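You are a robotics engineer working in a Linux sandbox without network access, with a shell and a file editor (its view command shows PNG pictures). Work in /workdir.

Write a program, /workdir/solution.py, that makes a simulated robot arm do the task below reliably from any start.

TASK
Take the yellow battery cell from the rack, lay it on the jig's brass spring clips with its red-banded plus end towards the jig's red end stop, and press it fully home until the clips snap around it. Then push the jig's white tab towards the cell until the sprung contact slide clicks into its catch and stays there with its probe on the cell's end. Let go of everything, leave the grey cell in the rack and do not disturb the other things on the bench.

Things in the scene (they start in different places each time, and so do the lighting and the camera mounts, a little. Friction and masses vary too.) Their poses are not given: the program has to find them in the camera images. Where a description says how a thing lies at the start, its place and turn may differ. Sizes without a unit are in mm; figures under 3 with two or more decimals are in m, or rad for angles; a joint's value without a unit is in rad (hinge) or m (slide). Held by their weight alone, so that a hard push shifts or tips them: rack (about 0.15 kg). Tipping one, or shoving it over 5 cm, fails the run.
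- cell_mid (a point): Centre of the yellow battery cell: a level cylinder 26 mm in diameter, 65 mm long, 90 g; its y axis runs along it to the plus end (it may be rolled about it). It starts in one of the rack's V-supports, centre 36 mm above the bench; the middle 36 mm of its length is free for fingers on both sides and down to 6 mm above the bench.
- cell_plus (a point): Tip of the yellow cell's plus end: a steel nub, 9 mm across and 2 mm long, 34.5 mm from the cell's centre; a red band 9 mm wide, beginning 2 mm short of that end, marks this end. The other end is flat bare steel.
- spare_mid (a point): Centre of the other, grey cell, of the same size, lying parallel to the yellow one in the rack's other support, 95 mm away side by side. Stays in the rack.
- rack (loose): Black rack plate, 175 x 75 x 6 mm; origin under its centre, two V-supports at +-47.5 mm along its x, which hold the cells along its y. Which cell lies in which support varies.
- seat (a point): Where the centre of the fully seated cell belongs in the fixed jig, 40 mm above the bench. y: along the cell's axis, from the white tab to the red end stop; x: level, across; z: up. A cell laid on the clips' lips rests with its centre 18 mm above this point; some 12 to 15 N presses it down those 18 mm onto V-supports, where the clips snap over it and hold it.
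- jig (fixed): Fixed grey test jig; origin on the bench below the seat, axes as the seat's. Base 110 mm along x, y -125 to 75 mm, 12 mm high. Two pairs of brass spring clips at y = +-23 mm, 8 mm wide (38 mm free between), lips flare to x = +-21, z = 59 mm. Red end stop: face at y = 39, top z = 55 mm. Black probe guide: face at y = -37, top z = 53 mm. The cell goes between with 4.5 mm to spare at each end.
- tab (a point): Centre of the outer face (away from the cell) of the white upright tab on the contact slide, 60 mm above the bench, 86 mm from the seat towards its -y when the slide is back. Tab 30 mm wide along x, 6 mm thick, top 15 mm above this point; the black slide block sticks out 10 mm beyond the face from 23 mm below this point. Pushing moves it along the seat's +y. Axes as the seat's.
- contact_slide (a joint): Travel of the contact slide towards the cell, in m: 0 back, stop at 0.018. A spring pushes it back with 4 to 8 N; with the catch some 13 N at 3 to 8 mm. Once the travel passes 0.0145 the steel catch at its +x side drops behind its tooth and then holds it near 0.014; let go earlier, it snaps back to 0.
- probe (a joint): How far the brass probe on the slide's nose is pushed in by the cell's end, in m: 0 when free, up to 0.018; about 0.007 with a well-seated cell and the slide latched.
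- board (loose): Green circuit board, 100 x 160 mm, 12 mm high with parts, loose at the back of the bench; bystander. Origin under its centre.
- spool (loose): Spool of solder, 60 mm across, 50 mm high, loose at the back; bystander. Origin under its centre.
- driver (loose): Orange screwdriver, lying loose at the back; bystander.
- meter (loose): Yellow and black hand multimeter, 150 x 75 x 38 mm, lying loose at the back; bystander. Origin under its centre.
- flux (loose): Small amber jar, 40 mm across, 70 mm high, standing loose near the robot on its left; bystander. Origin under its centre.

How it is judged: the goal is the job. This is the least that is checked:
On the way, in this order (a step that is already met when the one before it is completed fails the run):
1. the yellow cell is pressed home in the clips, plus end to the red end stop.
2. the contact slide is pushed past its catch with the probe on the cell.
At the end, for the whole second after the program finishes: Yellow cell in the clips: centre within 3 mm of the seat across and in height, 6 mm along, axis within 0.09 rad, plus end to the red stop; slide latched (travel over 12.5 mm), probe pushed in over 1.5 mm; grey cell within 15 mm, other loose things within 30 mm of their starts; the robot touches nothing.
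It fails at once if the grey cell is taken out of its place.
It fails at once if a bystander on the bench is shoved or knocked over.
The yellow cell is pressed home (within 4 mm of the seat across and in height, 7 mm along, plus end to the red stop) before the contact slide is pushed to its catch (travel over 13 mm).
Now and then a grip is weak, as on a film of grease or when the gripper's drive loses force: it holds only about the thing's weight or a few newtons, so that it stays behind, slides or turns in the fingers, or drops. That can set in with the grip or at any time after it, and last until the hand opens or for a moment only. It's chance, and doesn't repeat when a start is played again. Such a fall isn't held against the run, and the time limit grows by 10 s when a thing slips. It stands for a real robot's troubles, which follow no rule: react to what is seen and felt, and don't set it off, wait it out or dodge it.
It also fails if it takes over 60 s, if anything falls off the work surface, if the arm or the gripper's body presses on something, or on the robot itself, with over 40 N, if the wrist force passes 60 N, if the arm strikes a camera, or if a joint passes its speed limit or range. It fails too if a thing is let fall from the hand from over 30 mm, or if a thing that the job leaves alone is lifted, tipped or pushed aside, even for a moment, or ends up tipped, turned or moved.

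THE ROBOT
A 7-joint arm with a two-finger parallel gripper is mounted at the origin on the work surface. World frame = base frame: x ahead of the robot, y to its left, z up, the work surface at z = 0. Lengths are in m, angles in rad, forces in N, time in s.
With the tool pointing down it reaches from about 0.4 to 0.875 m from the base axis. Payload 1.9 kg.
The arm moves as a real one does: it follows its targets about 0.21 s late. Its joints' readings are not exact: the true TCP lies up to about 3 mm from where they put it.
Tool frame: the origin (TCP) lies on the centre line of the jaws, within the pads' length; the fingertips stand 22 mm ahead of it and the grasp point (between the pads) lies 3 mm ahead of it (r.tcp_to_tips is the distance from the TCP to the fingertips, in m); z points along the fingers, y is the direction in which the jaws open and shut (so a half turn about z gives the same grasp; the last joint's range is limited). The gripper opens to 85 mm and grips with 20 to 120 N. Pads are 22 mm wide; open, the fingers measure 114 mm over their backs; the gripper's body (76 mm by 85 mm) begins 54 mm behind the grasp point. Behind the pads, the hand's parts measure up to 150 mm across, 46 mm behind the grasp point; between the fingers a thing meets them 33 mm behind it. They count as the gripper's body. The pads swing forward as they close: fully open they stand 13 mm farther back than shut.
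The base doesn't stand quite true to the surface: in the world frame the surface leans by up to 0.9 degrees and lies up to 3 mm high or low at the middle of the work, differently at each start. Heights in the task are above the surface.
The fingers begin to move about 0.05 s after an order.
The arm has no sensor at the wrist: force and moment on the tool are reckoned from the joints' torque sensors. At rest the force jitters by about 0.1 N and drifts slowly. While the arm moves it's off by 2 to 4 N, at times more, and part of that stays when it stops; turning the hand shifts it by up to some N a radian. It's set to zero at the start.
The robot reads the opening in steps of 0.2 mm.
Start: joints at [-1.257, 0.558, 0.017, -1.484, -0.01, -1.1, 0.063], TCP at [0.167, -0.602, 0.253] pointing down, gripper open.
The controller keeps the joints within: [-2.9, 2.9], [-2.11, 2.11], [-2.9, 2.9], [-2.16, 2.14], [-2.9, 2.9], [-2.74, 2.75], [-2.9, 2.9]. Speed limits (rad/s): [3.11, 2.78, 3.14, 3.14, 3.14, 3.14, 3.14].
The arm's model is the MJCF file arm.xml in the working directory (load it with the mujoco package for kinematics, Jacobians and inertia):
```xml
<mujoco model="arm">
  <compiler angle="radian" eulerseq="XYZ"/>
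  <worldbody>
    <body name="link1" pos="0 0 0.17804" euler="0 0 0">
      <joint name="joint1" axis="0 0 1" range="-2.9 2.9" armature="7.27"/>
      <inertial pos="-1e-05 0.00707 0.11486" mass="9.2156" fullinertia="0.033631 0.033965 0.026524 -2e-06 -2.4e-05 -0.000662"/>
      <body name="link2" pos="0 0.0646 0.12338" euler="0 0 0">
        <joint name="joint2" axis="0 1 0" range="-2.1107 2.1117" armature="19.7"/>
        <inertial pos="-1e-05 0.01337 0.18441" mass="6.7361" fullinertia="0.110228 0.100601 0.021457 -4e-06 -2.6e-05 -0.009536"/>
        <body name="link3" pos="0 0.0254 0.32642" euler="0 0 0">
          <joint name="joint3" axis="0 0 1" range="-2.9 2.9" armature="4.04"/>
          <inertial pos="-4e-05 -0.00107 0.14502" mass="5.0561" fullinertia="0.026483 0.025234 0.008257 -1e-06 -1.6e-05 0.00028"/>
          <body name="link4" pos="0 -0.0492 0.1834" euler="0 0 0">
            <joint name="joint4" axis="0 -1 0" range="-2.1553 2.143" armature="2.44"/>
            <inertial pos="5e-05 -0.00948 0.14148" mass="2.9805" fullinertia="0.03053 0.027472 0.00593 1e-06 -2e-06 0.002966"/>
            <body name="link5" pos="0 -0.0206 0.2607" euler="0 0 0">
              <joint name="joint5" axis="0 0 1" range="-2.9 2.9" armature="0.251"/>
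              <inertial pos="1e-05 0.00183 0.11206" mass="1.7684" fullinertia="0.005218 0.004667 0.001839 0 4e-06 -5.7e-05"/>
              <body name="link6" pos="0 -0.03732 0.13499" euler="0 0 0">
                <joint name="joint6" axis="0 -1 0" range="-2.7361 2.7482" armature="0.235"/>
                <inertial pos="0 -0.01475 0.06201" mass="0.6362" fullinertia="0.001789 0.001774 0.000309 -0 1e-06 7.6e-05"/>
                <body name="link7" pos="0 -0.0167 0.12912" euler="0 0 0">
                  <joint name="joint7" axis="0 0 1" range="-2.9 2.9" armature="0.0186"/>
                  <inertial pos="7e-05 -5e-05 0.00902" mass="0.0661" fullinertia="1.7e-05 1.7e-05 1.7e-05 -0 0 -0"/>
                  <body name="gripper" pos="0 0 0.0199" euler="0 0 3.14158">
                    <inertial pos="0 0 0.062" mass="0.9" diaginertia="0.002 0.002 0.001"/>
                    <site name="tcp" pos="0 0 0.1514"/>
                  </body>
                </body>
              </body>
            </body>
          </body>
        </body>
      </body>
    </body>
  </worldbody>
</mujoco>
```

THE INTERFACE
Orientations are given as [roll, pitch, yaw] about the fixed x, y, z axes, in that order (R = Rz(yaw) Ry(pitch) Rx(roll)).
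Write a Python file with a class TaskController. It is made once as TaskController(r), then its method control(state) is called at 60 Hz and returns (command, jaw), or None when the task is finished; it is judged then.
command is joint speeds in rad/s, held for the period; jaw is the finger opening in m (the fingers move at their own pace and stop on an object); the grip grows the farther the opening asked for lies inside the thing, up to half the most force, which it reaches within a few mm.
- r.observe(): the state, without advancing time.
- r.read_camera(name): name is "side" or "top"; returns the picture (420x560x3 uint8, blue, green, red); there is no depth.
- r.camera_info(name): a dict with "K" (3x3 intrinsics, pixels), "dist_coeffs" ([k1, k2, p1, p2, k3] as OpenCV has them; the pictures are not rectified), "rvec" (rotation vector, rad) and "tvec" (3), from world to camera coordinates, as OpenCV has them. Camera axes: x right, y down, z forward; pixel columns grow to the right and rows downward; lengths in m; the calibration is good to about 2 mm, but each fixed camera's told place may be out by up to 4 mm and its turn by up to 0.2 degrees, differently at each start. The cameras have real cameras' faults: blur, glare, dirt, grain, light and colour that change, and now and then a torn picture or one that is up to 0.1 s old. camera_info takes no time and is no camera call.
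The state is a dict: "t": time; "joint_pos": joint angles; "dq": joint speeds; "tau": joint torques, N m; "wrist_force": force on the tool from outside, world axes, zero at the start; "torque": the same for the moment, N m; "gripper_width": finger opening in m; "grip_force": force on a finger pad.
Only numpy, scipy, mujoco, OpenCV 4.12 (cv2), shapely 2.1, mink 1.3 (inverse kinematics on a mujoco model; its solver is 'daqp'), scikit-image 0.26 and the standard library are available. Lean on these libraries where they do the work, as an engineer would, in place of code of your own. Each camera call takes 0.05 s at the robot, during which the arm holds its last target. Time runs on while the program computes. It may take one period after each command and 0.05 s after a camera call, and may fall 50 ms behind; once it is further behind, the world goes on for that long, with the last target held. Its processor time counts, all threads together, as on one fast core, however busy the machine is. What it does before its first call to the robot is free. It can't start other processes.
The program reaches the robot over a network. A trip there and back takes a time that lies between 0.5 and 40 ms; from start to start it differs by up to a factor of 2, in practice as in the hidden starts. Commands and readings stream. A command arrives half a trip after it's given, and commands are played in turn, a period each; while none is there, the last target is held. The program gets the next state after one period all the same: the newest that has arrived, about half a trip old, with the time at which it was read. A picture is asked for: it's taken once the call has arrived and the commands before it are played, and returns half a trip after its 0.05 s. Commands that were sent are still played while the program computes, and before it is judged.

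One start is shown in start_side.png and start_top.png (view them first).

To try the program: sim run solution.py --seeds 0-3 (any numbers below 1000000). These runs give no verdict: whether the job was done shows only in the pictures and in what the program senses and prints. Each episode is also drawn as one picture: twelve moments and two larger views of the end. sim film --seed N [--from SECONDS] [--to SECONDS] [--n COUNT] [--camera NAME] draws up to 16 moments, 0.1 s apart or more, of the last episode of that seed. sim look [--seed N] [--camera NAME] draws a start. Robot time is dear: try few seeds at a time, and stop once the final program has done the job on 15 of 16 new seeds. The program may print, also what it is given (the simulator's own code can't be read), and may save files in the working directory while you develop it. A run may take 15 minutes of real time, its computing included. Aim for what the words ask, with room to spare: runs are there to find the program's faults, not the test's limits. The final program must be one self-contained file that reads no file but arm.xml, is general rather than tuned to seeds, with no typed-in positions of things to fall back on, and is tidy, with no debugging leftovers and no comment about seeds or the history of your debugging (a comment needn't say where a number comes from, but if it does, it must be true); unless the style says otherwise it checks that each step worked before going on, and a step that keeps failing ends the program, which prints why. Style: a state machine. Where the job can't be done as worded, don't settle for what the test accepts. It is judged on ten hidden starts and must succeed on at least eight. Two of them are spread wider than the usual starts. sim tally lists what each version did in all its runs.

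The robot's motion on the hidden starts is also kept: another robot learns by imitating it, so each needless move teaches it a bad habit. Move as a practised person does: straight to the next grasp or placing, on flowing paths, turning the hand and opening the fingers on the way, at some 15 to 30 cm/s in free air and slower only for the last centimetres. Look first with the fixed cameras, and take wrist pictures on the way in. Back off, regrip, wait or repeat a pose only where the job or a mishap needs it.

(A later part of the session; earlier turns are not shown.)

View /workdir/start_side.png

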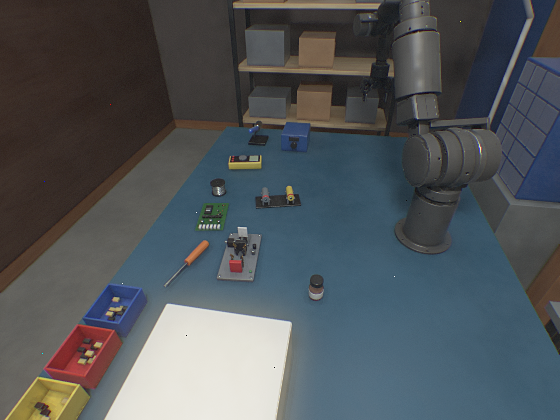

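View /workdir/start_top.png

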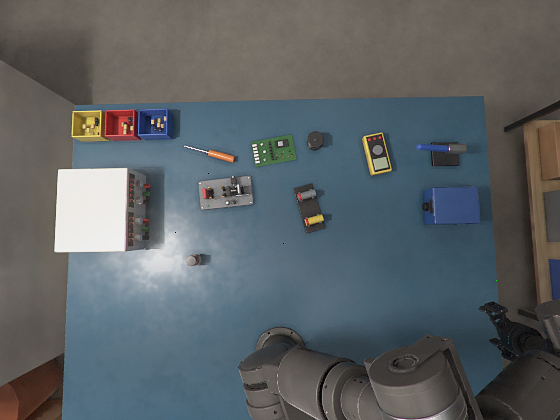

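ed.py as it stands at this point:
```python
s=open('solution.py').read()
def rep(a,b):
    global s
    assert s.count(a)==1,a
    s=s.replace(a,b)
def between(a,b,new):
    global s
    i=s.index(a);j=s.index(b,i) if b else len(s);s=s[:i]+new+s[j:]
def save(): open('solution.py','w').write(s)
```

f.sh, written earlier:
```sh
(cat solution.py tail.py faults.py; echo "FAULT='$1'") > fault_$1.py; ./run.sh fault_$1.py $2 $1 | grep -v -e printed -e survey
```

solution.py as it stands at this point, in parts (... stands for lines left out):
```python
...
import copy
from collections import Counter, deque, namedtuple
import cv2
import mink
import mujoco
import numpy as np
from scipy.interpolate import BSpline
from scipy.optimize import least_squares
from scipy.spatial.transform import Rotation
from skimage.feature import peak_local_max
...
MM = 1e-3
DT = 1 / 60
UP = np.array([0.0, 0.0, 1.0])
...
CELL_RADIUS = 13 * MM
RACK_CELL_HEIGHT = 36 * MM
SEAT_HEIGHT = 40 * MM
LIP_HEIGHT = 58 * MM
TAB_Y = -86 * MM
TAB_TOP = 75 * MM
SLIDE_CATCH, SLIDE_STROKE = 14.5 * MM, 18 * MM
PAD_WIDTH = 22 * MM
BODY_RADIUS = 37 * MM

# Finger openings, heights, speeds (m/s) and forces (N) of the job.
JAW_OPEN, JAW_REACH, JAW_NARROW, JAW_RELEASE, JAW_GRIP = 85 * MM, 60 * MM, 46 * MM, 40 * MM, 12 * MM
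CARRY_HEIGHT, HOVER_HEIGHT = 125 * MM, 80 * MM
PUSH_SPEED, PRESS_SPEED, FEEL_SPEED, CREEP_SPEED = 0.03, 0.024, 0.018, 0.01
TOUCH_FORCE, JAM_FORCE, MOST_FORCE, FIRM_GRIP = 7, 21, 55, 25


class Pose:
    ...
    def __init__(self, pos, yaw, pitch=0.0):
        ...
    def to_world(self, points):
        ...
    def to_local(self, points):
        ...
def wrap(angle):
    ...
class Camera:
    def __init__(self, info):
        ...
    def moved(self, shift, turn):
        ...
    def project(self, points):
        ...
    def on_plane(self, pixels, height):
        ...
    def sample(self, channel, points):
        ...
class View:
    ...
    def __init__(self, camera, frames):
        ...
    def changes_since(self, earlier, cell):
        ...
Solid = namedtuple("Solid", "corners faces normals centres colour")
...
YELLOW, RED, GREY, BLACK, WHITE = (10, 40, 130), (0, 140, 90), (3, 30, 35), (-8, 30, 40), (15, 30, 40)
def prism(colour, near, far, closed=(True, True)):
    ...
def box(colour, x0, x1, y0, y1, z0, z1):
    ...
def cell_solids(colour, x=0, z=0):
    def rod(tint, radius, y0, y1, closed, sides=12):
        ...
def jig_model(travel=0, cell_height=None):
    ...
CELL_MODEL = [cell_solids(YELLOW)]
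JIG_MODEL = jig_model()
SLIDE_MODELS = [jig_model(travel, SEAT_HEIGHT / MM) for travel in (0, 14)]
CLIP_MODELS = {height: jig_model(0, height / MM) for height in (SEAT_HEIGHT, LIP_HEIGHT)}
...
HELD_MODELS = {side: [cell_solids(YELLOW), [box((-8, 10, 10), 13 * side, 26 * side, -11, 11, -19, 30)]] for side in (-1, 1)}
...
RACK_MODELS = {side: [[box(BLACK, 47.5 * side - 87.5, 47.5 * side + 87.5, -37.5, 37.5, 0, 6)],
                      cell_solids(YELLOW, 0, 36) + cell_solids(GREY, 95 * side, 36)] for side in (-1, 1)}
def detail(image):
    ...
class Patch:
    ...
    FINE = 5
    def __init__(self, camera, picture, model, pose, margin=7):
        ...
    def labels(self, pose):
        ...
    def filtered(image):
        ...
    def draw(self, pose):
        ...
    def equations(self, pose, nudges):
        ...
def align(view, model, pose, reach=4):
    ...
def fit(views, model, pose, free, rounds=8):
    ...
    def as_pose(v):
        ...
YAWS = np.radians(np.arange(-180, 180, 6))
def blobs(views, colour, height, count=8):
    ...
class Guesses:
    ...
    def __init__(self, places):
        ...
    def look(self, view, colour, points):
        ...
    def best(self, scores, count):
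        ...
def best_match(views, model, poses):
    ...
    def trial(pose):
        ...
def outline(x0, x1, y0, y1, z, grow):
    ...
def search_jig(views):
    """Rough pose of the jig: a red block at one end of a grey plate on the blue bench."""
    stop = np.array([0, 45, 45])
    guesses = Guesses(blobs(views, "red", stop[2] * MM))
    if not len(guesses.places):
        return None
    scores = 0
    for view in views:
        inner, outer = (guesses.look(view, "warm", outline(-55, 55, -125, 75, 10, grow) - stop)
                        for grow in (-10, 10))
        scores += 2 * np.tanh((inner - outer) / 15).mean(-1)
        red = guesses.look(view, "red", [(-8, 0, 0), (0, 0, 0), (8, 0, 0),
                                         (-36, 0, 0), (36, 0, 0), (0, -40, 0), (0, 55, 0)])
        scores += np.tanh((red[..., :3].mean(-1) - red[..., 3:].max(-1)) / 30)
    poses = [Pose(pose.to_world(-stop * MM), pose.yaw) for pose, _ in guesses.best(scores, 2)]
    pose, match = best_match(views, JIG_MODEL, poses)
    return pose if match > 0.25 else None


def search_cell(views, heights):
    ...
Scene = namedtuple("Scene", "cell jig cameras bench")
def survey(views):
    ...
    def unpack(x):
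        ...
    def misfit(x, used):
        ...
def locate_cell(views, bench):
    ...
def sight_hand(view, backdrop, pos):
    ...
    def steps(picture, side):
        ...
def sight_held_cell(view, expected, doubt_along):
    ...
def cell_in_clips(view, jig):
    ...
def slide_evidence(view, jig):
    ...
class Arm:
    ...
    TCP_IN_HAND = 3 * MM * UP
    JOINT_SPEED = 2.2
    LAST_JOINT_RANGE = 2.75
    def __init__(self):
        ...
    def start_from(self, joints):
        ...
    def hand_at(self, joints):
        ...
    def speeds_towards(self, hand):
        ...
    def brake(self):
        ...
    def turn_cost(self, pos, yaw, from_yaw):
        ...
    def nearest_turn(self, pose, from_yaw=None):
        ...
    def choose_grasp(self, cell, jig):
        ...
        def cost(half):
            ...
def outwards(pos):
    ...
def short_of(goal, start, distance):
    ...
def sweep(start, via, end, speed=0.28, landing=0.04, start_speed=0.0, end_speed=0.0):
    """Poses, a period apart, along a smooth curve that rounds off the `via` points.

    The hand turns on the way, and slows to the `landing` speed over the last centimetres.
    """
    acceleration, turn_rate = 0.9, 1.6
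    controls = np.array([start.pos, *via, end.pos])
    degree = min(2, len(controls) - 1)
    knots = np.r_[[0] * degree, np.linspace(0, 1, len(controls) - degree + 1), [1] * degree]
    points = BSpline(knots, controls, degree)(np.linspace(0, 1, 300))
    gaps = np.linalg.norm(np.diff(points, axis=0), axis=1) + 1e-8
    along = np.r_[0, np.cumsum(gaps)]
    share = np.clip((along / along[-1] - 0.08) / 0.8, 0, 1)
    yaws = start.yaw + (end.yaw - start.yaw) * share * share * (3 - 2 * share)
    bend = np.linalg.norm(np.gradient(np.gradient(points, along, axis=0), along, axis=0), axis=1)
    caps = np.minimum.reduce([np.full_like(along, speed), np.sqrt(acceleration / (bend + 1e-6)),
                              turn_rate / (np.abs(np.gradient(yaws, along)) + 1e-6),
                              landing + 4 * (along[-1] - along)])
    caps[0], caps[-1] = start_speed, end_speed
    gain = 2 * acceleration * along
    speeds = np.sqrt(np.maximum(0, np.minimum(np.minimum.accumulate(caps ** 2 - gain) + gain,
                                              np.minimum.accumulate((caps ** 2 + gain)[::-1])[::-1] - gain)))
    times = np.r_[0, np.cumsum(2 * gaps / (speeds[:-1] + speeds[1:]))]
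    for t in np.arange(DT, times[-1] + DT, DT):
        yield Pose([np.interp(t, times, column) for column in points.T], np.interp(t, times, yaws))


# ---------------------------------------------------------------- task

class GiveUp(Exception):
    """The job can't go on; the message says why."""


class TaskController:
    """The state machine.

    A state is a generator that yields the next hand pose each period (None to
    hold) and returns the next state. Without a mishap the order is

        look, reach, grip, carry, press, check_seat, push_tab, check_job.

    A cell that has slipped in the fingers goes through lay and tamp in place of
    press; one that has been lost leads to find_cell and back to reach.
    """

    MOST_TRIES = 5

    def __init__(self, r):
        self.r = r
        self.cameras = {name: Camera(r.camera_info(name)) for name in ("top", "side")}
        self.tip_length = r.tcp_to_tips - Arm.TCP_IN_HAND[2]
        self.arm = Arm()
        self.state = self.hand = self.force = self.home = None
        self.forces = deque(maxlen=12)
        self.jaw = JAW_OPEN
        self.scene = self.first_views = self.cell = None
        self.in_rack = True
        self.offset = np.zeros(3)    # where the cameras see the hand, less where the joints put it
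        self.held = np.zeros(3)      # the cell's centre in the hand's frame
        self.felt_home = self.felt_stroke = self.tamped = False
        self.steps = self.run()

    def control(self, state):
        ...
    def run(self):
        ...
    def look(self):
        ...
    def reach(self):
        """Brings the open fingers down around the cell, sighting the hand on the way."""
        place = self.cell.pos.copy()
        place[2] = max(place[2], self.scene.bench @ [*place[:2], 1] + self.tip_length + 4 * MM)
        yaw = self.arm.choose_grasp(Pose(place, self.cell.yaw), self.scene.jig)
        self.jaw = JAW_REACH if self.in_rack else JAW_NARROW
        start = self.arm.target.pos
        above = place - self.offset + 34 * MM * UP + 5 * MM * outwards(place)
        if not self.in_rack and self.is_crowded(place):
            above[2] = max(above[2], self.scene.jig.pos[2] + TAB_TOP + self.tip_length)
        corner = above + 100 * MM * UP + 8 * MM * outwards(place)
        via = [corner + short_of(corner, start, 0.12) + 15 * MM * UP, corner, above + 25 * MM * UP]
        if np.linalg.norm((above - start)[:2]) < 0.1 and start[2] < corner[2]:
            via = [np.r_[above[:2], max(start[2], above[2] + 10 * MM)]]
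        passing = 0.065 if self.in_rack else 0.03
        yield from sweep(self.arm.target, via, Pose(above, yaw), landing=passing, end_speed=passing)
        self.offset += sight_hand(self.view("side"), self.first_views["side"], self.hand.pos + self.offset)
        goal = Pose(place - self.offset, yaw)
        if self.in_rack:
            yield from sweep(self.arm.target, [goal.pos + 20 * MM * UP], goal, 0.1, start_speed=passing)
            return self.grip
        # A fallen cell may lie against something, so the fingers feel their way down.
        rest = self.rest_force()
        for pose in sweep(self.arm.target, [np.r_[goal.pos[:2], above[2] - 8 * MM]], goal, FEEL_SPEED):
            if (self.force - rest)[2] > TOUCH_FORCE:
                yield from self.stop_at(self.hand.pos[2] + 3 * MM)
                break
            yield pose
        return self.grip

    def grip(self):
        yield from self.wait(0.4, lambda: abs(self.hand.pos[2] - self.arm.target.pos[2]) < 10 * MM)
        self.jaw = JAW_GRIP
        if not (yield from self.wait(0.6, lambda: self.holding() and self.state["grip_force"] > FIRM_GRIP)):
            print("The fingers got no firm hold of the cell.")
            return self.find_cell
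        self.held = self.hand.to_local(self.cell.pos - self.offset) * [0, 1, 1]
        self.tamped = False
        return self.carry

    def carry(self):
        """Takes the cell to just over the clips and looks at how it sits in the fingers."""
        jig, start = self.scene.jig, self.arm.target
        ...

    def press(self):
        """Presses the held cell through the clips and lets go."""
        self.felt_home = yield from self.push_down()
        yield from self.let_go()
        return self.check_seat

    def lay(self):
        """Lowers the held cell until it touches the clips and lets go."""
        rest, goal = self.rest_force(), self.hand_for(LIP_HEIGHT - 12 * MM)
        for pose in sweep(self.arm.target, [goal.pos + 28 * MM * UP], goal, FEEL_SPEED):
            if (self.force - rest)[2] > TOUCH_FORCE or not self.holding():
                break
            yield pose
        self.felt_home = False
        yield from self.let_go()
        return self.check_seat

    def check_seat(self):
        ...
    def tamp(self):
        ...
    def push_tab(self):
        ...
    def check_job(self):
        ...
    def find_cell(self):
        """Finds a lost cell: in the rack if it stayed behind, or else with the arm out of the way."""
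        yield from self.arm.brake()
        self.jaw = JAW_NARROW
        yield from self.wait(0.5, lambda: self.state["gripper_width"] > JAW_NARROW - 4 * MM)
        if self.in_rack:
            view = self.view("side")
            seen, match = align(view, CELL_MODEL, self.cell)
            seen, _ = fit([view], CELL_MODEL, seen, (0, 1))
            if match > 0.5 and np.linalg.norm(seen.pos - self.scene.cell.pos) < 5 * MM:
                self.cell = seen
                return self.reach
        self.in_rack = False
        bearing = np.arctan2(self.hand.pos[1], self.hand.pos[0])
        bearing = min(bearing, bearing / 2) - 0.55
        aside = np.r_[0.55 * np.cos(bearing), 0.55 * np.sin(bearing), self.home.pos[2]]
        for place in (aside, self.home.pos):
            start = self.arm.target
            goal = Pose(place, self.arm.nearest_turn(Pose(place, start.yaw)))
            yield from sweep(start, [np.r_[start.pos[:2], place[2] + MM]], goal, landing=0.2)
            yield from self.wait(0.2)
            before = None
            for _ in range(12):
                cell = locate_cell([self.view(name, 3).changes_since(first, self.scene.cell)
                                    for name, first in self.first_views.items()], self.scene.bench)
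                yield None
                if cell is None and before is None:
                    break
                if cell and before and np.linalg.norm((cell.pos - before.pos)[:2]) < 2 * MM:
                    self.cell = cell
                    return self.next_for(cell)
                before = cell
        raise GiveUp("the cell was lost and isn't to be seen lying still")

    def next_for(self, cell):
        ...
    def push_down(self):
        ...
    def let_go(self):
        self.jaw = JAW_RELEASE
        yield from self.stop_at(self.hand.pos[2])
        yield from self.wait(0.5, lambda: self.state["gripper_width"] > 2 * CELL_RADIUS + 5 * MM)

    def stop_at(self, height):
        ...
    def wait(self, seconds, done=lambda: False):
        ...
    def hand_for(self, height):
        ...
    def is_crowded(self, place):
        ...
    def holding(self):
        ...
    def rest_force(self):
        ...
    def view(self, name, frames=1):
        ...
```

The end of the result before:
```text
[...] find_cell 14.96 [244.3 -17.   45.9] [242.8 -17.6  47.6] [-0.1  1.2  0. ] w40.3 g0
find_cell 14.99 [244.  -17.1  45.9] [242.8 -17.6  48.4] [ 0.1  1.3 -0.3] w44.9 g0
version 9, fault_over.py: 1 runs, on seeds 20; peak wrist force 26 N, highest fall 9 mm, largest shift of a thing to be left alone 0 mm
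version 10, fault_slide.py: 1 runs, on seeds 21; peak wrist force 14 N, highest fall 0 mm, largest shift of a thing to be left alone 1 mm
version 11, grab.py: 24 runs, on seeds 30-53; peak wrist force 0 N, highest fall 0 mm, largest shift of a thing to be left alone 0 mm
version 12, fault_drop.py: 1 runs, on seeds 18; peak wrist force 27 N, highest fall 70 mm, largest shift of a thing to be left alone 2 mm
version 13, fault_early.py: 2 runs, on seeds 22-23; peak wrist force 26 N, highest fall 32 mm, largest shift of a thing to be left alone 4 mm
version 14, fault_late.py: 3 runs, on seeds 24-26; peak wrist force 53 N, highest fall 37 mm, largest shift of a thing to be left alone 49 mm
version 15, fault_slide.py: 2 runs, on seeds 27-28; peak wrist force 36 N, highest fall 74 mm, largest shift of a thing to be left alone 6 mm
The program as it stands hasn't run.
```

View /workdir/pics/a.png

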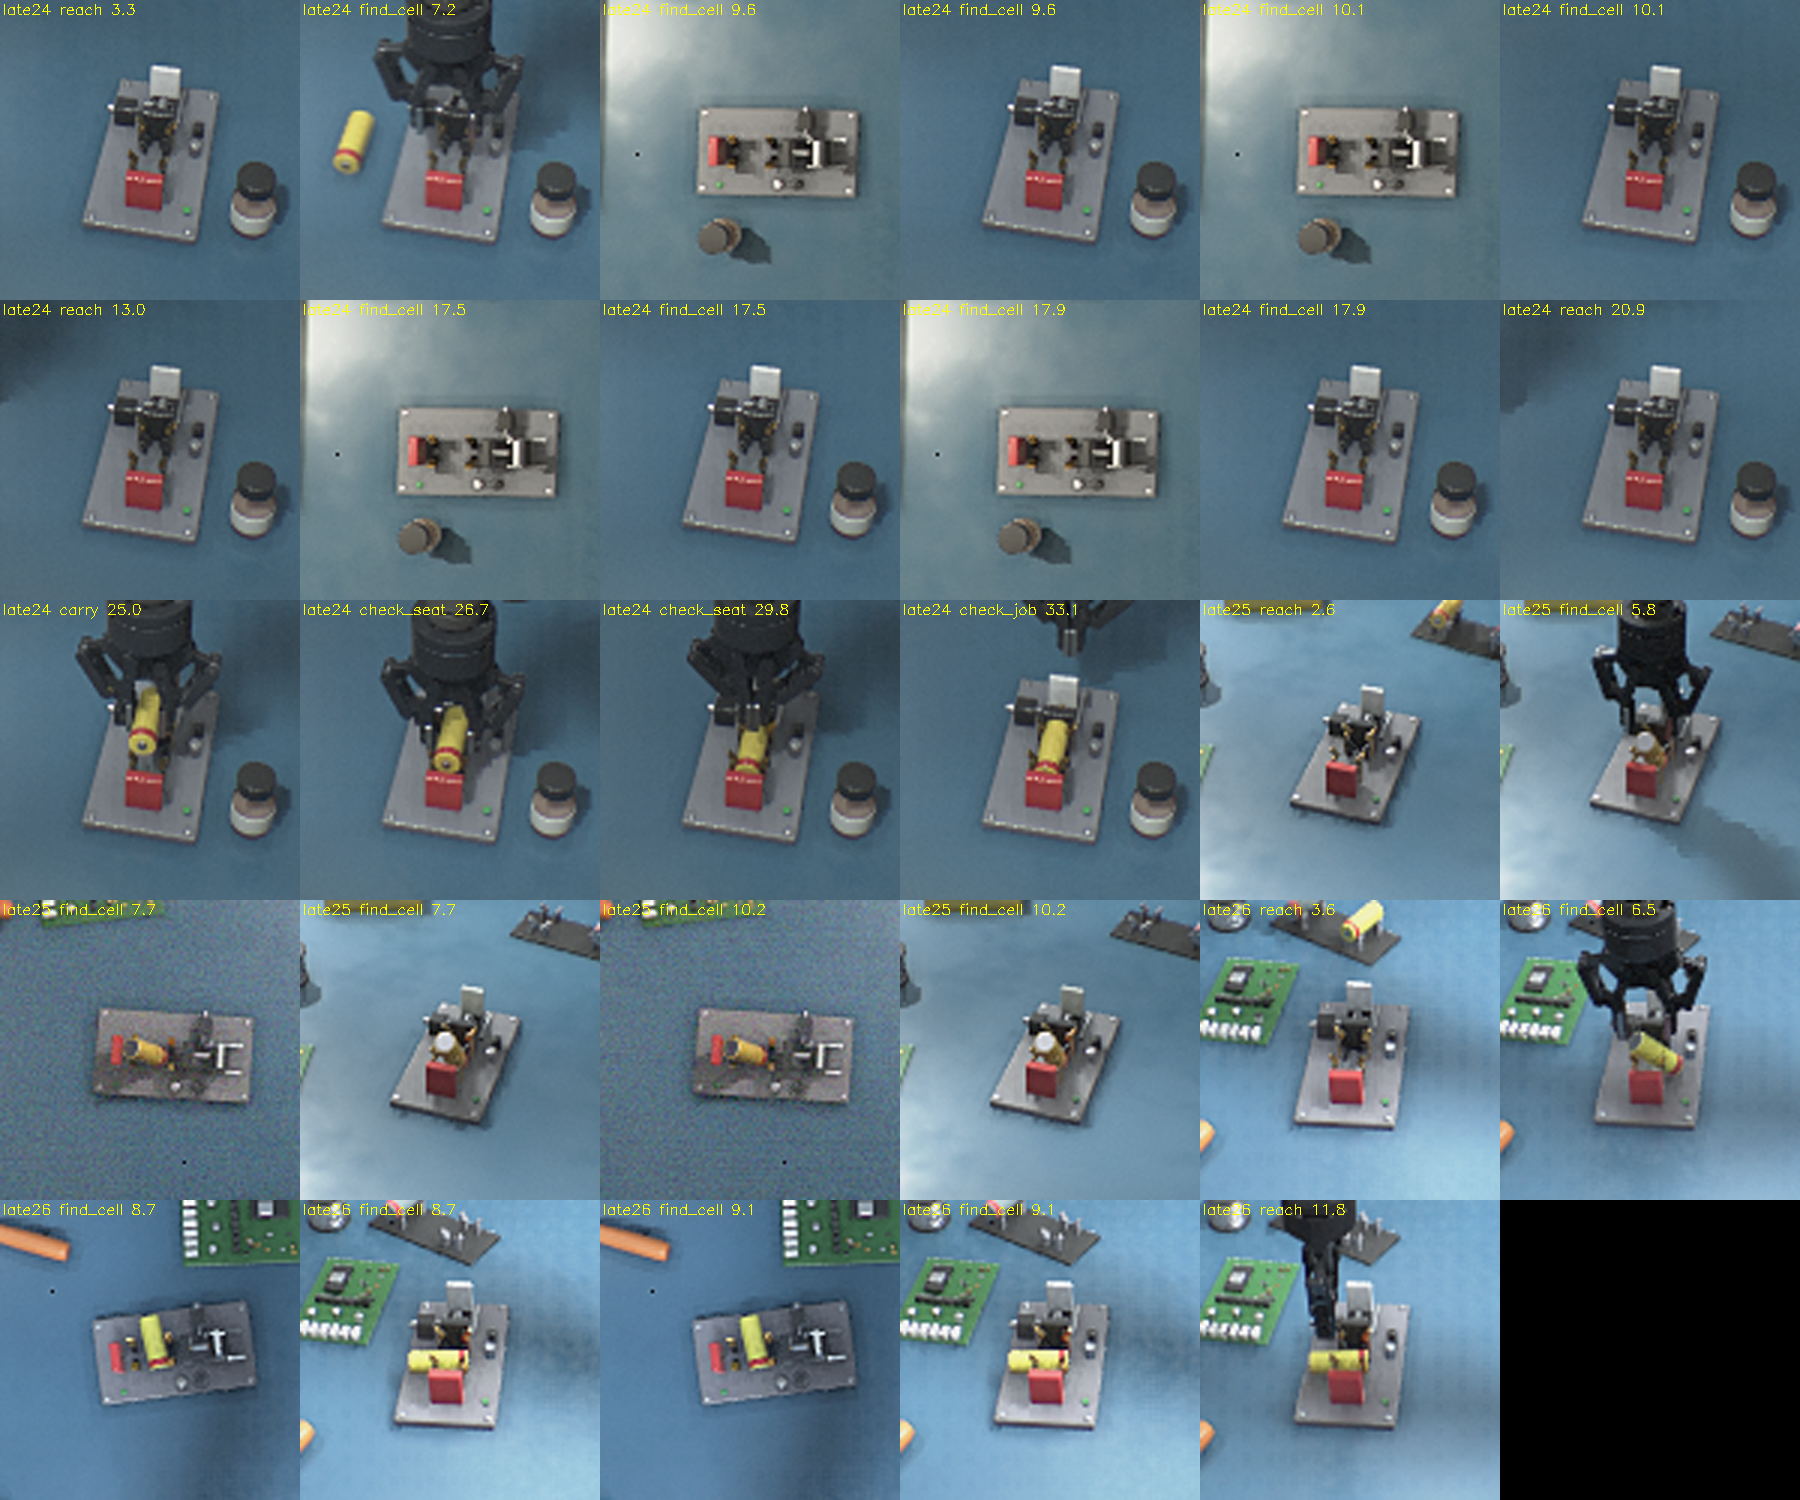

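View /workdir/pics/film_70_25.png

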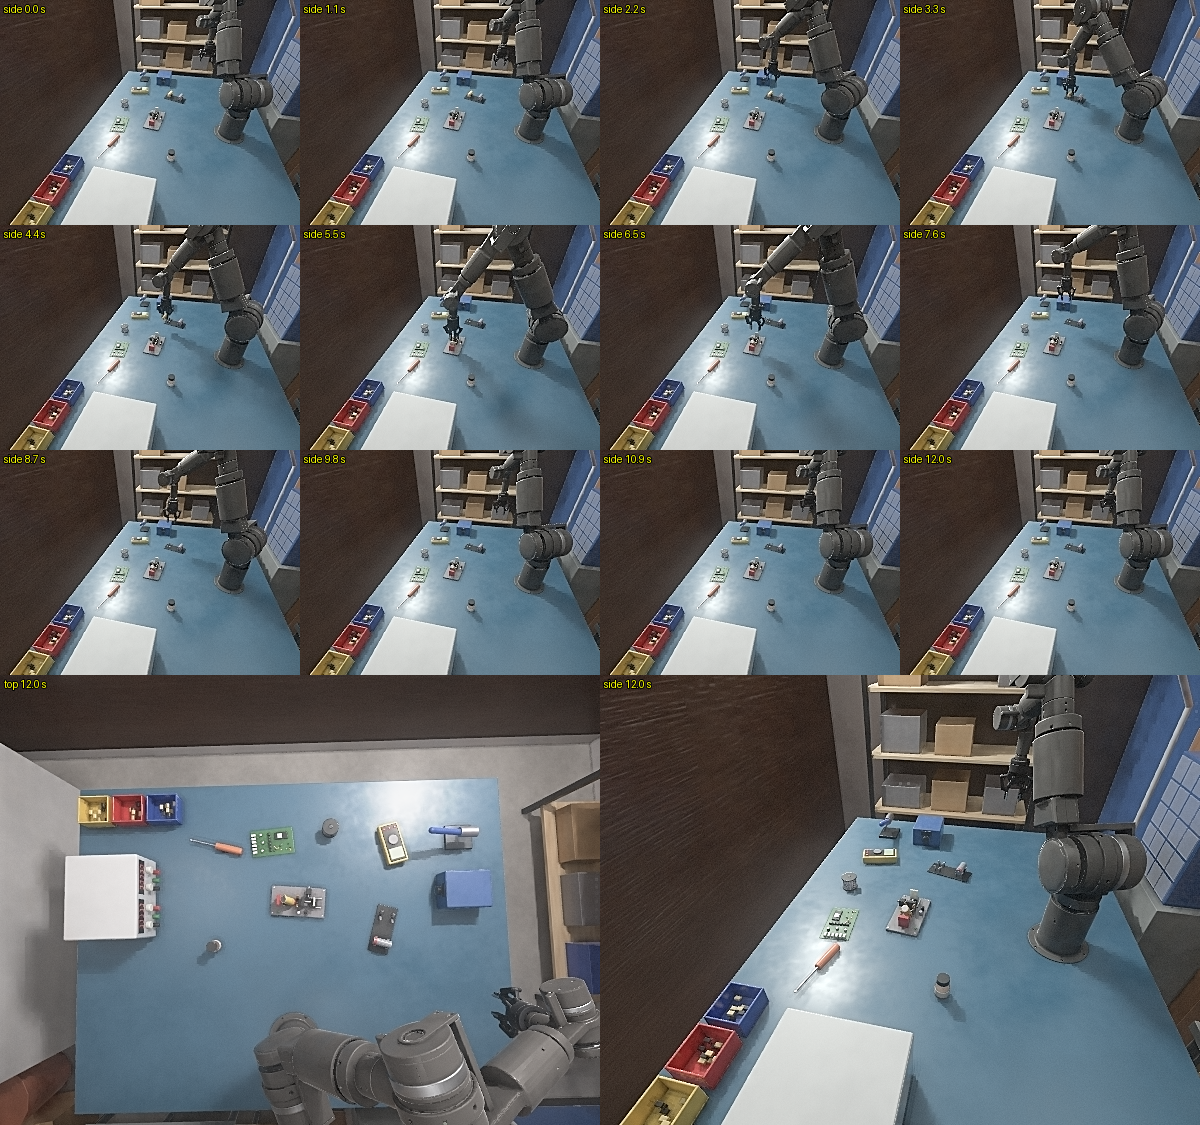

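```bash
cd /workdir; python - <<'E'
from ed import *
rep("        place = self.cell.pos.copy()\n","        place = self.cell.to_world([0, self.grasp_spots[0], 0])\n")
between("        # A fallen cell may lie","    def grip(self)",'''        # A fallen cell may lie against something, so the fingers feel their way down.
        rest = self.rest_force()
        for pose in sweep(self.arm.target, [np.r_[goal.pos[:2], above[2] - 8 * MM]], goal, FEEL_SPEED):
            if np.linalg.norm(self.force - rest) > TOUCH_FORCE:
                return self.back_off
            yield pose
        return self.grip

    def back_off(self):
        """Eases off what the fingertips have landed on; if that is above the cell's middle, tries another spot."""
        low_enough = self.hand.pos[2] - self.tip_length < self.cell.pos[2] + MM
        yield from self.stop_at(self.hand.pos[2] + (3 if low_enough else 8) * MM)
        yield from self.wait(0.3)
        if low_enough:
            return self.grip
        print("Something beside the cell is in the fingers' way.")
        self.grasp_spots = self.grasp_spots[1:]
        if not self.grasp_spots:
            raise GiveUp("the fingers find no room beside the fallen cell")
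        return self.reach

''')
rep("        self.in_rack = True\n","        self.in_rack = True\n        self.grasp_spots = [0.0]     # places along the cell that are still to be tried\n")
rep('''                    self.cell = cell
''','''                    away = np.copysign(20 * MM, (cell.pos - self.scene.jig.pos) @ cell.rot[:, 1])
                    self.cell, self.grasp_spots = cell, [0.0, away, -away]
''')
rep("JAW_OPEN, JAW_REACH, JAW_NARROW, JAW_RELEASE, JAW_GRIP = 85 * MM, 60 * MM, 46 * MM, 40 * MM, 12 * MM","JAW_OPEN, JAW_REACH, JAW_NARROW, JAW_GRIP = 85 * MM, 60 * MM, 40 * MM, 12 * MM")
rep("self.jaw = JAW_RELEASE","self.jaw = JAW_NARROW")
rep("MOST_TRIES = 5","MOST_TRIES = 6")
rep('''    poses = [Pose(pose.to_world(-stop * MM), pose.yaw) for pose, _ in guesses.best(scores, 2)]
''','''    poses = [Pose(pose.to_world(-stop * MM), pose.yaw) for pose, _ in guesses.best(scores, 2)]
''')
rep('''    def lay(self):
        """Lowers the held cell until it touches the clips and lets go."""
        rest, goal = self.rest_force(), self.hand_for(LIP_HEIGHT - 12 * MM)
        for pose in sweep(self.arm.target, [goal.pos + 28 * MM * UP], goal''','''    def lay(self):
        """Lowers the held cell until it touches the clips and lets go."""
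        rest, goal = self.rest_force(), self.hand_for(LIP_HEIGHT - 12 * MM)
        for pose in sweep(self.arm.target, [np.r_[goal.pos[:2], self.arm.target.pos[2] - 3 * MM]], goal''')
save()
E
bash f.sh late 26; bash f.sh stay 29; sed -n '/^class GiveUp/,$p' solution.py
```

```text
seed 26: ran (29.33 s, 0.62 s of it while the program computed)
  peaks (forces smoothed over 0.04 s; joint_speed as a share of its limit): {'wrist_N': 38.41, 'joint_speed': 0.49}
        sight_hand [-3.1 -1.   0. ]
    The cell slipped out of the fingers.
        locate_cell [571.7 129.2  27. ] 107.8 2
        locate_cell [571.7 129.2  27. ] 107.9 1
        sight_hand [ 0.9  0.3 -0. ]
    Something beside the cell is in the fingers' way.
        sight_hand [ 0.2  0.1 -0. ]
        sight_held_cell [ 0.2  3.6 -1. ]
    The cell may sit askew in the fingers: laying it down before pressing.
    The cell isn't home yet.
    Done: the cell is in the clips and the slide is latched.
        reach@0.6(3N) grip@4.2(3N) carry@4.5(11N) find_cell@6.3(49N) reach@9.7(7N) back_off@13.5(21N) reach@13.9(3N) grip@18.2(2N) carry@18.4(24N) lay@20.4(19N) check_seat@21.1(6N) tamp@21.2(21N) check_seat@24.6(0N) push_tab@24.6(21N) check_job@27.8(1N) end@28.0(1N)
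        tamp bottom [ 0.7  0.3 68.7] [-1.4  0.8 20.5] held [ -0.  -0. -32.]
seed 26 drawn, picture: /workdir/pics/film_73_26.png
1 run
seed 29: ran (17.1 s, 0.27 s of it while the program computed)
  peaks (forces smoothed over 0.04 s; joint_speed as a share of its limit): {'wrist_N': 22.23, 'joint_speed': 0.24}
        sight_hand [-1.9 -0.5  0. ]
    The cell slipped out of the fingers.
        sight_hand [-0.5 -0.1  0. ]
        sight_held_cell [1.8 0.2 0.1]
    Done: the cell is in the clips and the slide is latched.
        reach@0.6(3N) grip@4.1(2N) carry@4.4(9N) find_cell@5.2(3N) reach@5.7(3N) grip@7.6(5N) carry@7.9(11N) press@9.8(31N) check_seat@12.0(2N) push_tab@12.0(19N) check_job@15.6(3N) end@15.8(3N)
        press bottom [ 0.7  0.9 40. ] [-1.7 -2.1 30.6] held [ 0.  -0.8 -1.3]
seed 29 drawn, picture: /workdir/pics/film_74_29.png
1 run
class GiveUp(Exception):
    """The job can't go on; the message says why."""


class TaskController:
    """The state machine.

    A state is a generator that yields the next hand pose each period (None to
    hold) and returns the next state. Without a mishap the order is

        look, reach, grip, carry, press, check_seat, push_tab, check_job.

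    A cell that has slipped in the fingers goes through lay and tamp in place of
    press; one that has been lost leads to find_cell and back to reach.
    """

    MOST_TRIES = 6

    def __init__(self, r):
        self.r = r
        self.cameras = {name: Camera(r.camera_info(name)) for name in ("top", "side")}
        self.tip_length = r.tcp_to_tips - Arm.TCP_IN_HAND[2]
        self.arm = Arm()
        self.state = self.hand = self.force = self.home = None
        self.forces = deque(maxlen=12)
        self.jaw = JAW_OPEN
        self.scene = self.first_views = self.cell = None
        self.in_rack = True
        self.grasp_spots = [0.0]     # places along the cell that are still to be tried
        self.offset = np.zeros(3)    # where the cameras see the hand, less where the joints put it
        self.held = np.zeros(3)      # the cell's centre in the hand's frame
        self.felt_home = self.felt_stroke = self.tamped = False
        self.steps = self.run()

    def control(self, state):
        self.state = state
        self.hand = self.arm.hand_at(state["joint_pos"])
        self.forces.append(state["wrist_force"])
        self.force = np.mean(list(self.forces)[-2:], 0)
        try:
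            if np.linalg.norm(self.force) > MOST_FORCE:
                raise GiveUp("the hand ran into something")
            pose = next(self.steps)
        except StopIteration:
            return None
        except GiveUp as reason:
            print(f"Stopped: {reason}.")
            return None
        return self.arm.speeds_towards(pose), self.jaw

    def run(self):
        state, tries = self.look, Counter()
        while state:
            tries[state.__name__] += 1
            if tries[state.__name__] > self.MOST_TRIES:
                raise GiveUp(f"the step '{state.__name__}' was tried {self.MOST_TRIES} times")
            state = yield from state()

    # ---- states

    def look(self):
        self.first_views = {name: self.view(name, 3) for name in self.cameras}
        self.scene = survey(list(self.first_views.values()))
        yield None
        if self.scene is None:
            print("The cameras don't show the cell and the jig clearly.")
            return self.look
        self.cameras = dict(zip(self.cameras, self.scene.cameras))
        self.cell = self.scene.cell
        self.arm.start_from(self.state["joint_pos"])
        self.home = self.arm.target
        return self.reach

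    def reach(self):
        """Brings the open fingers down around the cell, sighting the hand on the way."""
        place = self.cell.to_world([0, self.grasp_spots[0], 0])
        place[2] = max(place[2], self.scene.bench @ [*place[:2], 1] + self.tip_length + 4 * MM)
        yaw = self.arm.choose_grasp(Pose(place, self.cell.yaw), self.scene.jig)
        self.jaw = JAW_REACH if self.in_rack else JAW_NARROW
        start = self.arm.target.pos
        above = place - self.offset + 34 * MM * UP + 5 * MM * outwards(place)
        if not self.in_rack and self.is_crowded(place):
            above[2] = max(above[2], self.scene.jig.pos[2] + TAB_TOP + self.tip_length)
        corner = above + 100 * MM * UP + 8 * MM * outwards(place)
        via = [corner + short_of(corner, start, 0.12) + 15 * MM * UP, corner, above + 25 * MM * UP]
        if np.linalg.norm((above - start)[:2]) < 0.1 and start[2] < corner[2]:
            via = [np.r_[above[:2], max(start[2], above[2] + 10 * MM)]]
        passing = 0.065 if self.in_rack else 0.03
        yield from sweep(self.arm.target, via, Pose(above, yaw), landing=passing, end_speed=passing)
        self.offset += sight_hand(self.view("side"), self.first_views["side"], self.hand.pos + self.offset)
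        goal = Pose(place - self.offset, yaw)
        if self.in_rack:
            yield from sweep(self.arm.target, [goal.pos + 20 * MM * UP], goal, 0.1, start_speed=passing)
            return self.grip
        # A fallen cell may lie against something, so the fingers feel their way down.
        rest = self.rest_force()
        for pose in sweep(self.arm.target, [np.r_[goal.pos[:2], above[2] - 8 * MM]], goal, FEEL_SPEED):
            if np.linalg.norm(self.force - rest) > TOUCH_FORCE:
                return self.back_off
            yield pose
        return self.grip

    def back_off(self):
        """Eases off what the fingertips have landed on; if that is above the cell's middle, tries another spot."""
        low_enough = self.hand.pos[2] - self.tip_length < self.cell.pos[2] + MM
        yield from self.stop_at(self.hand.pos[2] + (3 if low_enough else 8) * MM)
        yield from self.wait(0.3)
        if low_enough:
            return self.grip
        print("Something beside the cell is in the fingers' way.")
        self.grasp_spots = self.grasp_spots[1:]
        if not self.grasp_spots:
            raise GiveUp("the fingers find no room beside the fallen cell")
        return self.reach

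    def grip(self):
        yield from self.wait(0.4, lambda: abs(self.hand.pos[2] - self.arm.target.pos[2]) < 10 * MM)
        self.jaw = JAW_GRIP
        if not (yield from self.wait(0.6, lambda: self.holding() and self.state["grip_force"] > FIRM_GRIP)):
            print("The fingers got no firm hold of the cell.")
            return self.find_cell
        self.held = self.hand.to_local(self.cell.pos - self.offset) * [0, 1, 1]
        self.tamped = False
        return self.carry

    def carry(self):
        """Takes the cell to just over the clips and looks at how it sits in the fingers."""
        jig, start = self.scene.jig, self.arm.target
        over = self.hand_for(HOVER_HEIGHT)
        out, back = outwards(over.pos), short_of(over.pos, start.pos, 80 * MM)
        # The farther the cell has to go, the higher it is lifted, up to a height that clears the tab.
        apex = over.pos + min(CARRY_HEIGHT - HOVER_HEIGHT, 5 * MM + 2 * np.linalg.norm(back)) * UP
        via = [np.r_[start.pos[:2], apex[2]], apex + back + 8 * MM * out, apex + 12 * MM * out]
        for pose in sweep(start, via, Pose(over.pos + 2 * MM * out, over.yaw), landing=0.025):
            if not self.holding():
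                break
            yield pose
        if (yield from self.wait(0.1, lambda: not self.holding())):
            print("The cell slipped out of the fingers.")
            return self.find_cell
        # Along the cell, the cameras' error cancels between pick and place unless the cell is turned.
        expected = Pose(self.hand.to_world(self.held) + self.offset, self.hand.yaw)
        shift = sight_held_cell(self.view("side"), expected, 1 + 4 * abs(np.sin((jig.yaw - self.cell.yaw) / 2)))
        self.offset += shift[0] * jig.rot[:, 0]
        self.held += shift * [0, 1, 1]
        if shift[2] < -5 * MM or not self.in_rack:
            print("The cell may sit askew in the fingers: laying it down before pressing.")
            return self.lay
        return self.press

    def press(self):
        """Presses the held cell through the clips and lets go."""
        self.felt_home = yield from self.push_down()
        yield from self.let_go()
        return self.check_seat

    def lay(self):
        """Lowers the held cell until it touches the clips and lets go."""
        rest, goal = self.rest_force(), self.hand_for(LIP_HEIGHT - 12 * MM)
        for pose in sweep(self.arm.target, [np.r_[goal.pos[:2], self.arm.target.pos[2] - 3 * MM]], goal, FEEL_SPEED):
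            if (self.force - rest)[2] > TOUCH_FORCE or not self.holding():
                break
            yield pose
        self.felt_home = False
        yield from self.let_go()
        return self.check_seat

    def check_seat(self):
        seen = cell_in_clips(self.view("side"), self.scene.jig)
        yield None
        if self.felt_home and (seen == "seated" or self.tamped):
            return self.push_tab
        print("The cell isn't home yet.")
        return self.find_cell if seen == "absent" or self.tamped else self.tamp

    def tamp(self):
        """Presses a cell that lies on the clips home with the shut fingertips."""
        self.held = -(self.tip_length + CELL_RADIUS) * UP
        over = self.hand_for(LIP_HEIGHT + 14 * MM)
        start = self.arm.target
        yield from sweep(start, [np.r_[over.pos[:2], (start.pos[2] + over.pos[2]) / 2]], over, landing=0.1)
        yield from self.wait(0.5, lambda: self.hand.pos[2] > over.pos[2] - 8 * MM)
        self.jaw = 0.0
        yield from self.wait(0.6, lambda: self.state["gripper_width"] < 20 * MM)
        self.felt_home = yield from self.push_down()
        self.tamped = True
        yield from self.stop_at(self.hand.pos[2])
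        yield from sweep(self.arm.target, [], self.hand_for(LIP_HEIGHT + 10 * MM), landing=0.1)
        yield from self.wait(0.2)
        return self.check_seat

    def push_tab(self):
        """Hops over the tab, shutting the fingers, and pushes it with the side of the pads."""
        jig, start = self.scene.jig, self.arm.target
        forward, yaw = jig.rot[:, 1], self.arm.nearest_turn(jig)
        touch_y = TAB_Y - PAD_WIDTH / 2
        low, high = 50 * MM + self.tip_length, TAB_TOP + 17 * MM + self.tip_length
        x, y, z = jig.to_local(start.pos + self.offset)
        path = [(x, y, max(high, z + MM)), (0, touch_y + 25 * MM, high)] if y > touch_y or z > high else []
        path += [(0, touch_y - 19 * MM, high), (0, touch_y - 19 * MM, low), (0, touch_y - 8 * MM, low)]
        *via, behind = jig.to_world(path) - self.offset
        for pose in sweep(start, via, Pose(behind, yaw), landing=PUSH_SPEED, end_speed=PUSH_SPEED):
            if jig.to_local(self.hand.pos)[2] - self.tip_length > LIP_HEIGHT:
                self.jaw = 0.0
            yield pose
        rest, touched = self.rest_force(), self.hand.pos
        while jig.to_local(self.arm.target.pos + self.offset)[1] < touch_y + SLIDE_STROKE + 14 * MM:
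            push = (rest - self.force) @ forward
            if push < 2.5:
                touched = self.hand.pos
            travel = (self.hand.pos - touched) @ forward
            if travel > SLIDE_STROKE - 0.7 * MM or push > (16 if travel > 11 * MM else 25):
                break
            near_stop = (self.arm.target.pos - touched) @ forward > SLIDE_STROKE - MM
            yield Pose(self.arm.target.pos + (CREEP_SPEED if near_stop else PUSH_SPEED) * DT * forward, yaw)
        self.felt_stroke = (self.hand.pos - touched) @ forward > SLIDE_CATCH
        back = self.arm.target.pos - 22 * MM * forward
        yield from sweep(self.arm.target, [back + 10 * MM * forward, back], Pose(back + 40 * MM * UP, yaw), landing=0.1)
        yield from self.wait(0.15)
        return self.check_job

    def check_job(self):
        view = self.view("side", 3)
        yield None
        # After a push that was felt to go all the way, only a clear picture counts against it.
        if slide_evidence(view, self.scene.jig) < (-0.01 if self.felt_stroke else 0.01):
            print("The slide didn't stay in its catch.")
            return self.push_tab
        if cell_in_clips(view, self.scene.jig) != "seated":
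            raise GiveUp("the slide is latched, but the cell no longer looks seated")
        print("Done: the cell is in the clips and the slide is latched.")
        return None

    def find_cell(self):
        """Finds a lost cell: in the rack if it stayed behind, or else with the arm out of the way."""
        yield from self.arm.brake()
        self.jaw = JAW_NARROW
        yield from self.wait(0.5, lambda: self.state["gripper_width"] > JAW_NARROW - 4 * MM)
        if self.in_rack:
            view = self.view("side")
            seen, match = align(view, CELL_MODEL, self.cell)
            seen, _ = fit([view], CELL_MODEL, seen, (0, 1))
            if match > 0.5 and np.linalg.norm(seen.pos - self.scene.cell.pos) < 5 * MM:
                self.cell = seen
                return self.reach
        self.in_rack = False
        bearing = np.arctan2(self.hand.pos[1], self.hand.pos[0])
        bearing = min(bearing, bearing / 2) - 0.55
        aside = np.r_[0.55 * np.cos(bearing), 0.55 * np.sin(bearing), self.home.pos[2]]
        for place in (aside, self.home.pos):
            start = self.arm.target
            goal = Pose(place, self.arm.nearest_turn(Pose(place, start.yaw)))
            yield from sweep(start, [np.r_[start.pos[:2], place[2] + MM]], goal, landing=0.2)
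            yield from self.wait(0.2)
            before = None
            for _ in range(12):
                cell = locate_cell([self.view(name, 3).changes_since(first, self.scene.cell)
                                    for name, first in self.first_views.items()], self.scene.bench)
                yield None
                if cell is None and before is None:
                    break
                if cell and before and np.linalg.norm((cell.pos - before.pos)[:2]) < 2 * MM:
                    away = np.copysign(20 * MM, (cell.pos - self.scene.jig.pos) @ cell.rot[:, 1])
                    self.cell, self.grasp_spots = cell, [0.0, away, -away]
                    return self.next_for(cell)
                before = cell
        raise GiveUp("the cell was lost and isn't to be seen lying still")

    def next_for(self, cell):
        """The state that takes up the job with the cell lying where it was found."""
        x, y, z = self.scene.jig.to_local(cell.pos)
        in_line = abs(x) < 4 * MM and abs(wrap(cell.yaw - self.scene.jig.yaw)) < 0.2
        if in_line and abs(y) < 7 * MM and z < SEAT_HEIGHT + 7 * MM:
            return self.push_tab if self.tamped else self.tamp
        return self.tamp if in_line and abs(y) < 4 * MM and not self.tamped else self.reach

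    # ---- shared moves and senses

    def push_down(self):
        """Drives the cell through the clips; tells whether it came to a stop at the seat's height."""
        rest, seat = self.rest_force(), self.hand_for(SEAT_HEIGHT)
        entry = self.hand_for(LIP_HEIGHT + 8 * MM)
        across = self.scene.jig.rot[:, 0]
        yield from sweep(self.arm.target, [], entry, 0.05, landing=PRESS_SPEED, end_speed=PRESS_SPEED)
        peak, snapped = 0.0, False
        while self.arm.target.pos[2] > seat.pos[2] - 8 * MM:
            force, left = self.force - rest, self.hand.pos[2] - seat.pos[2]
            peak = max(peak, force[2])
            snapped = snapped or (peak > 7 and force[2] < 2)
            # Once snapped, a held cell meets nothing but the seat; a loose one may bounce against the tips.
            in_clips = 5 * MM < left < LIP_HEIGHT - SEAT_HEIGHT + 6 * MM and not (snapped and self.holding())
            if force[2] > (JAM_FORCE if in_clips else TOUCH_FORCE):
                return left < (8 if snapped else 5) * MM
            near_seat = self.arm.target.pos[2] < seat.pos[2] + 2 * MM
            side = force @ across
            give = np.clip(MM * (side - np.clip(side, -3, 3)), -4 * MM, 4 * MM)
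            velocity = give * across - (CREEP_SPEED if near_seat else PRESS_SPEED) * UP
            yield Pose(self.arm.target.pos + velocity * DT, seat.yaw)
        return False

    def let_go(self):
        self.jaw = JAW_NARROW
        yield from self.stop_at(self.hand.pos[2])
        yield from self.wait(0.5, lambda: self.state["gripper_width"] > 2 * CELL_RADIUS + 5 * MM)

    def stop_at(self, height):
        """Takes back the lead that the target has on the descending hand."""
        start = self.arm.target
        for z in np.linspace(start.pos[2], height, 4)[1:]:
            yield Pose([*start.pos[:2], z], start.yaw)

    def wait(self, seconds, done=lambda: False):
        until = self.state["t"] + seconds
        while not done() and self.state["t"] < until:
            yield None
        return done()

    def hand_for(self, height):
        """The hand pose that puts the cell's centre over the seat at a height above the bench."""
        jig = self.scene.jig
        return Pose(jig.to_world(height * UP - self.held) - self.offset, self.arm.nearest_turn(jig))

    def is_crowded(self, place):
        """Whether the fingers could meet a tall part of the jig or the rack on their way down to a place."""
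        x, y, _ = self.scene.jig.to_local(place)
        return (abs(x) < 0.09 and -0.14 < y < 0.1) or np.linalg.norm((place - self.scene.cell.pos)[:2]) < 0.16

    def holding(self):
        return abs(self.state["gripper_width"] - 2 * CELL_RADIUS) < 6 * MM

    def rest_force(self):
        return np.mean(self.forces, 0)

    def view(self, name, frames=1):
        return View(self.cameras[name], [self.r.read_camera(name) for _ in range(frames)])
```

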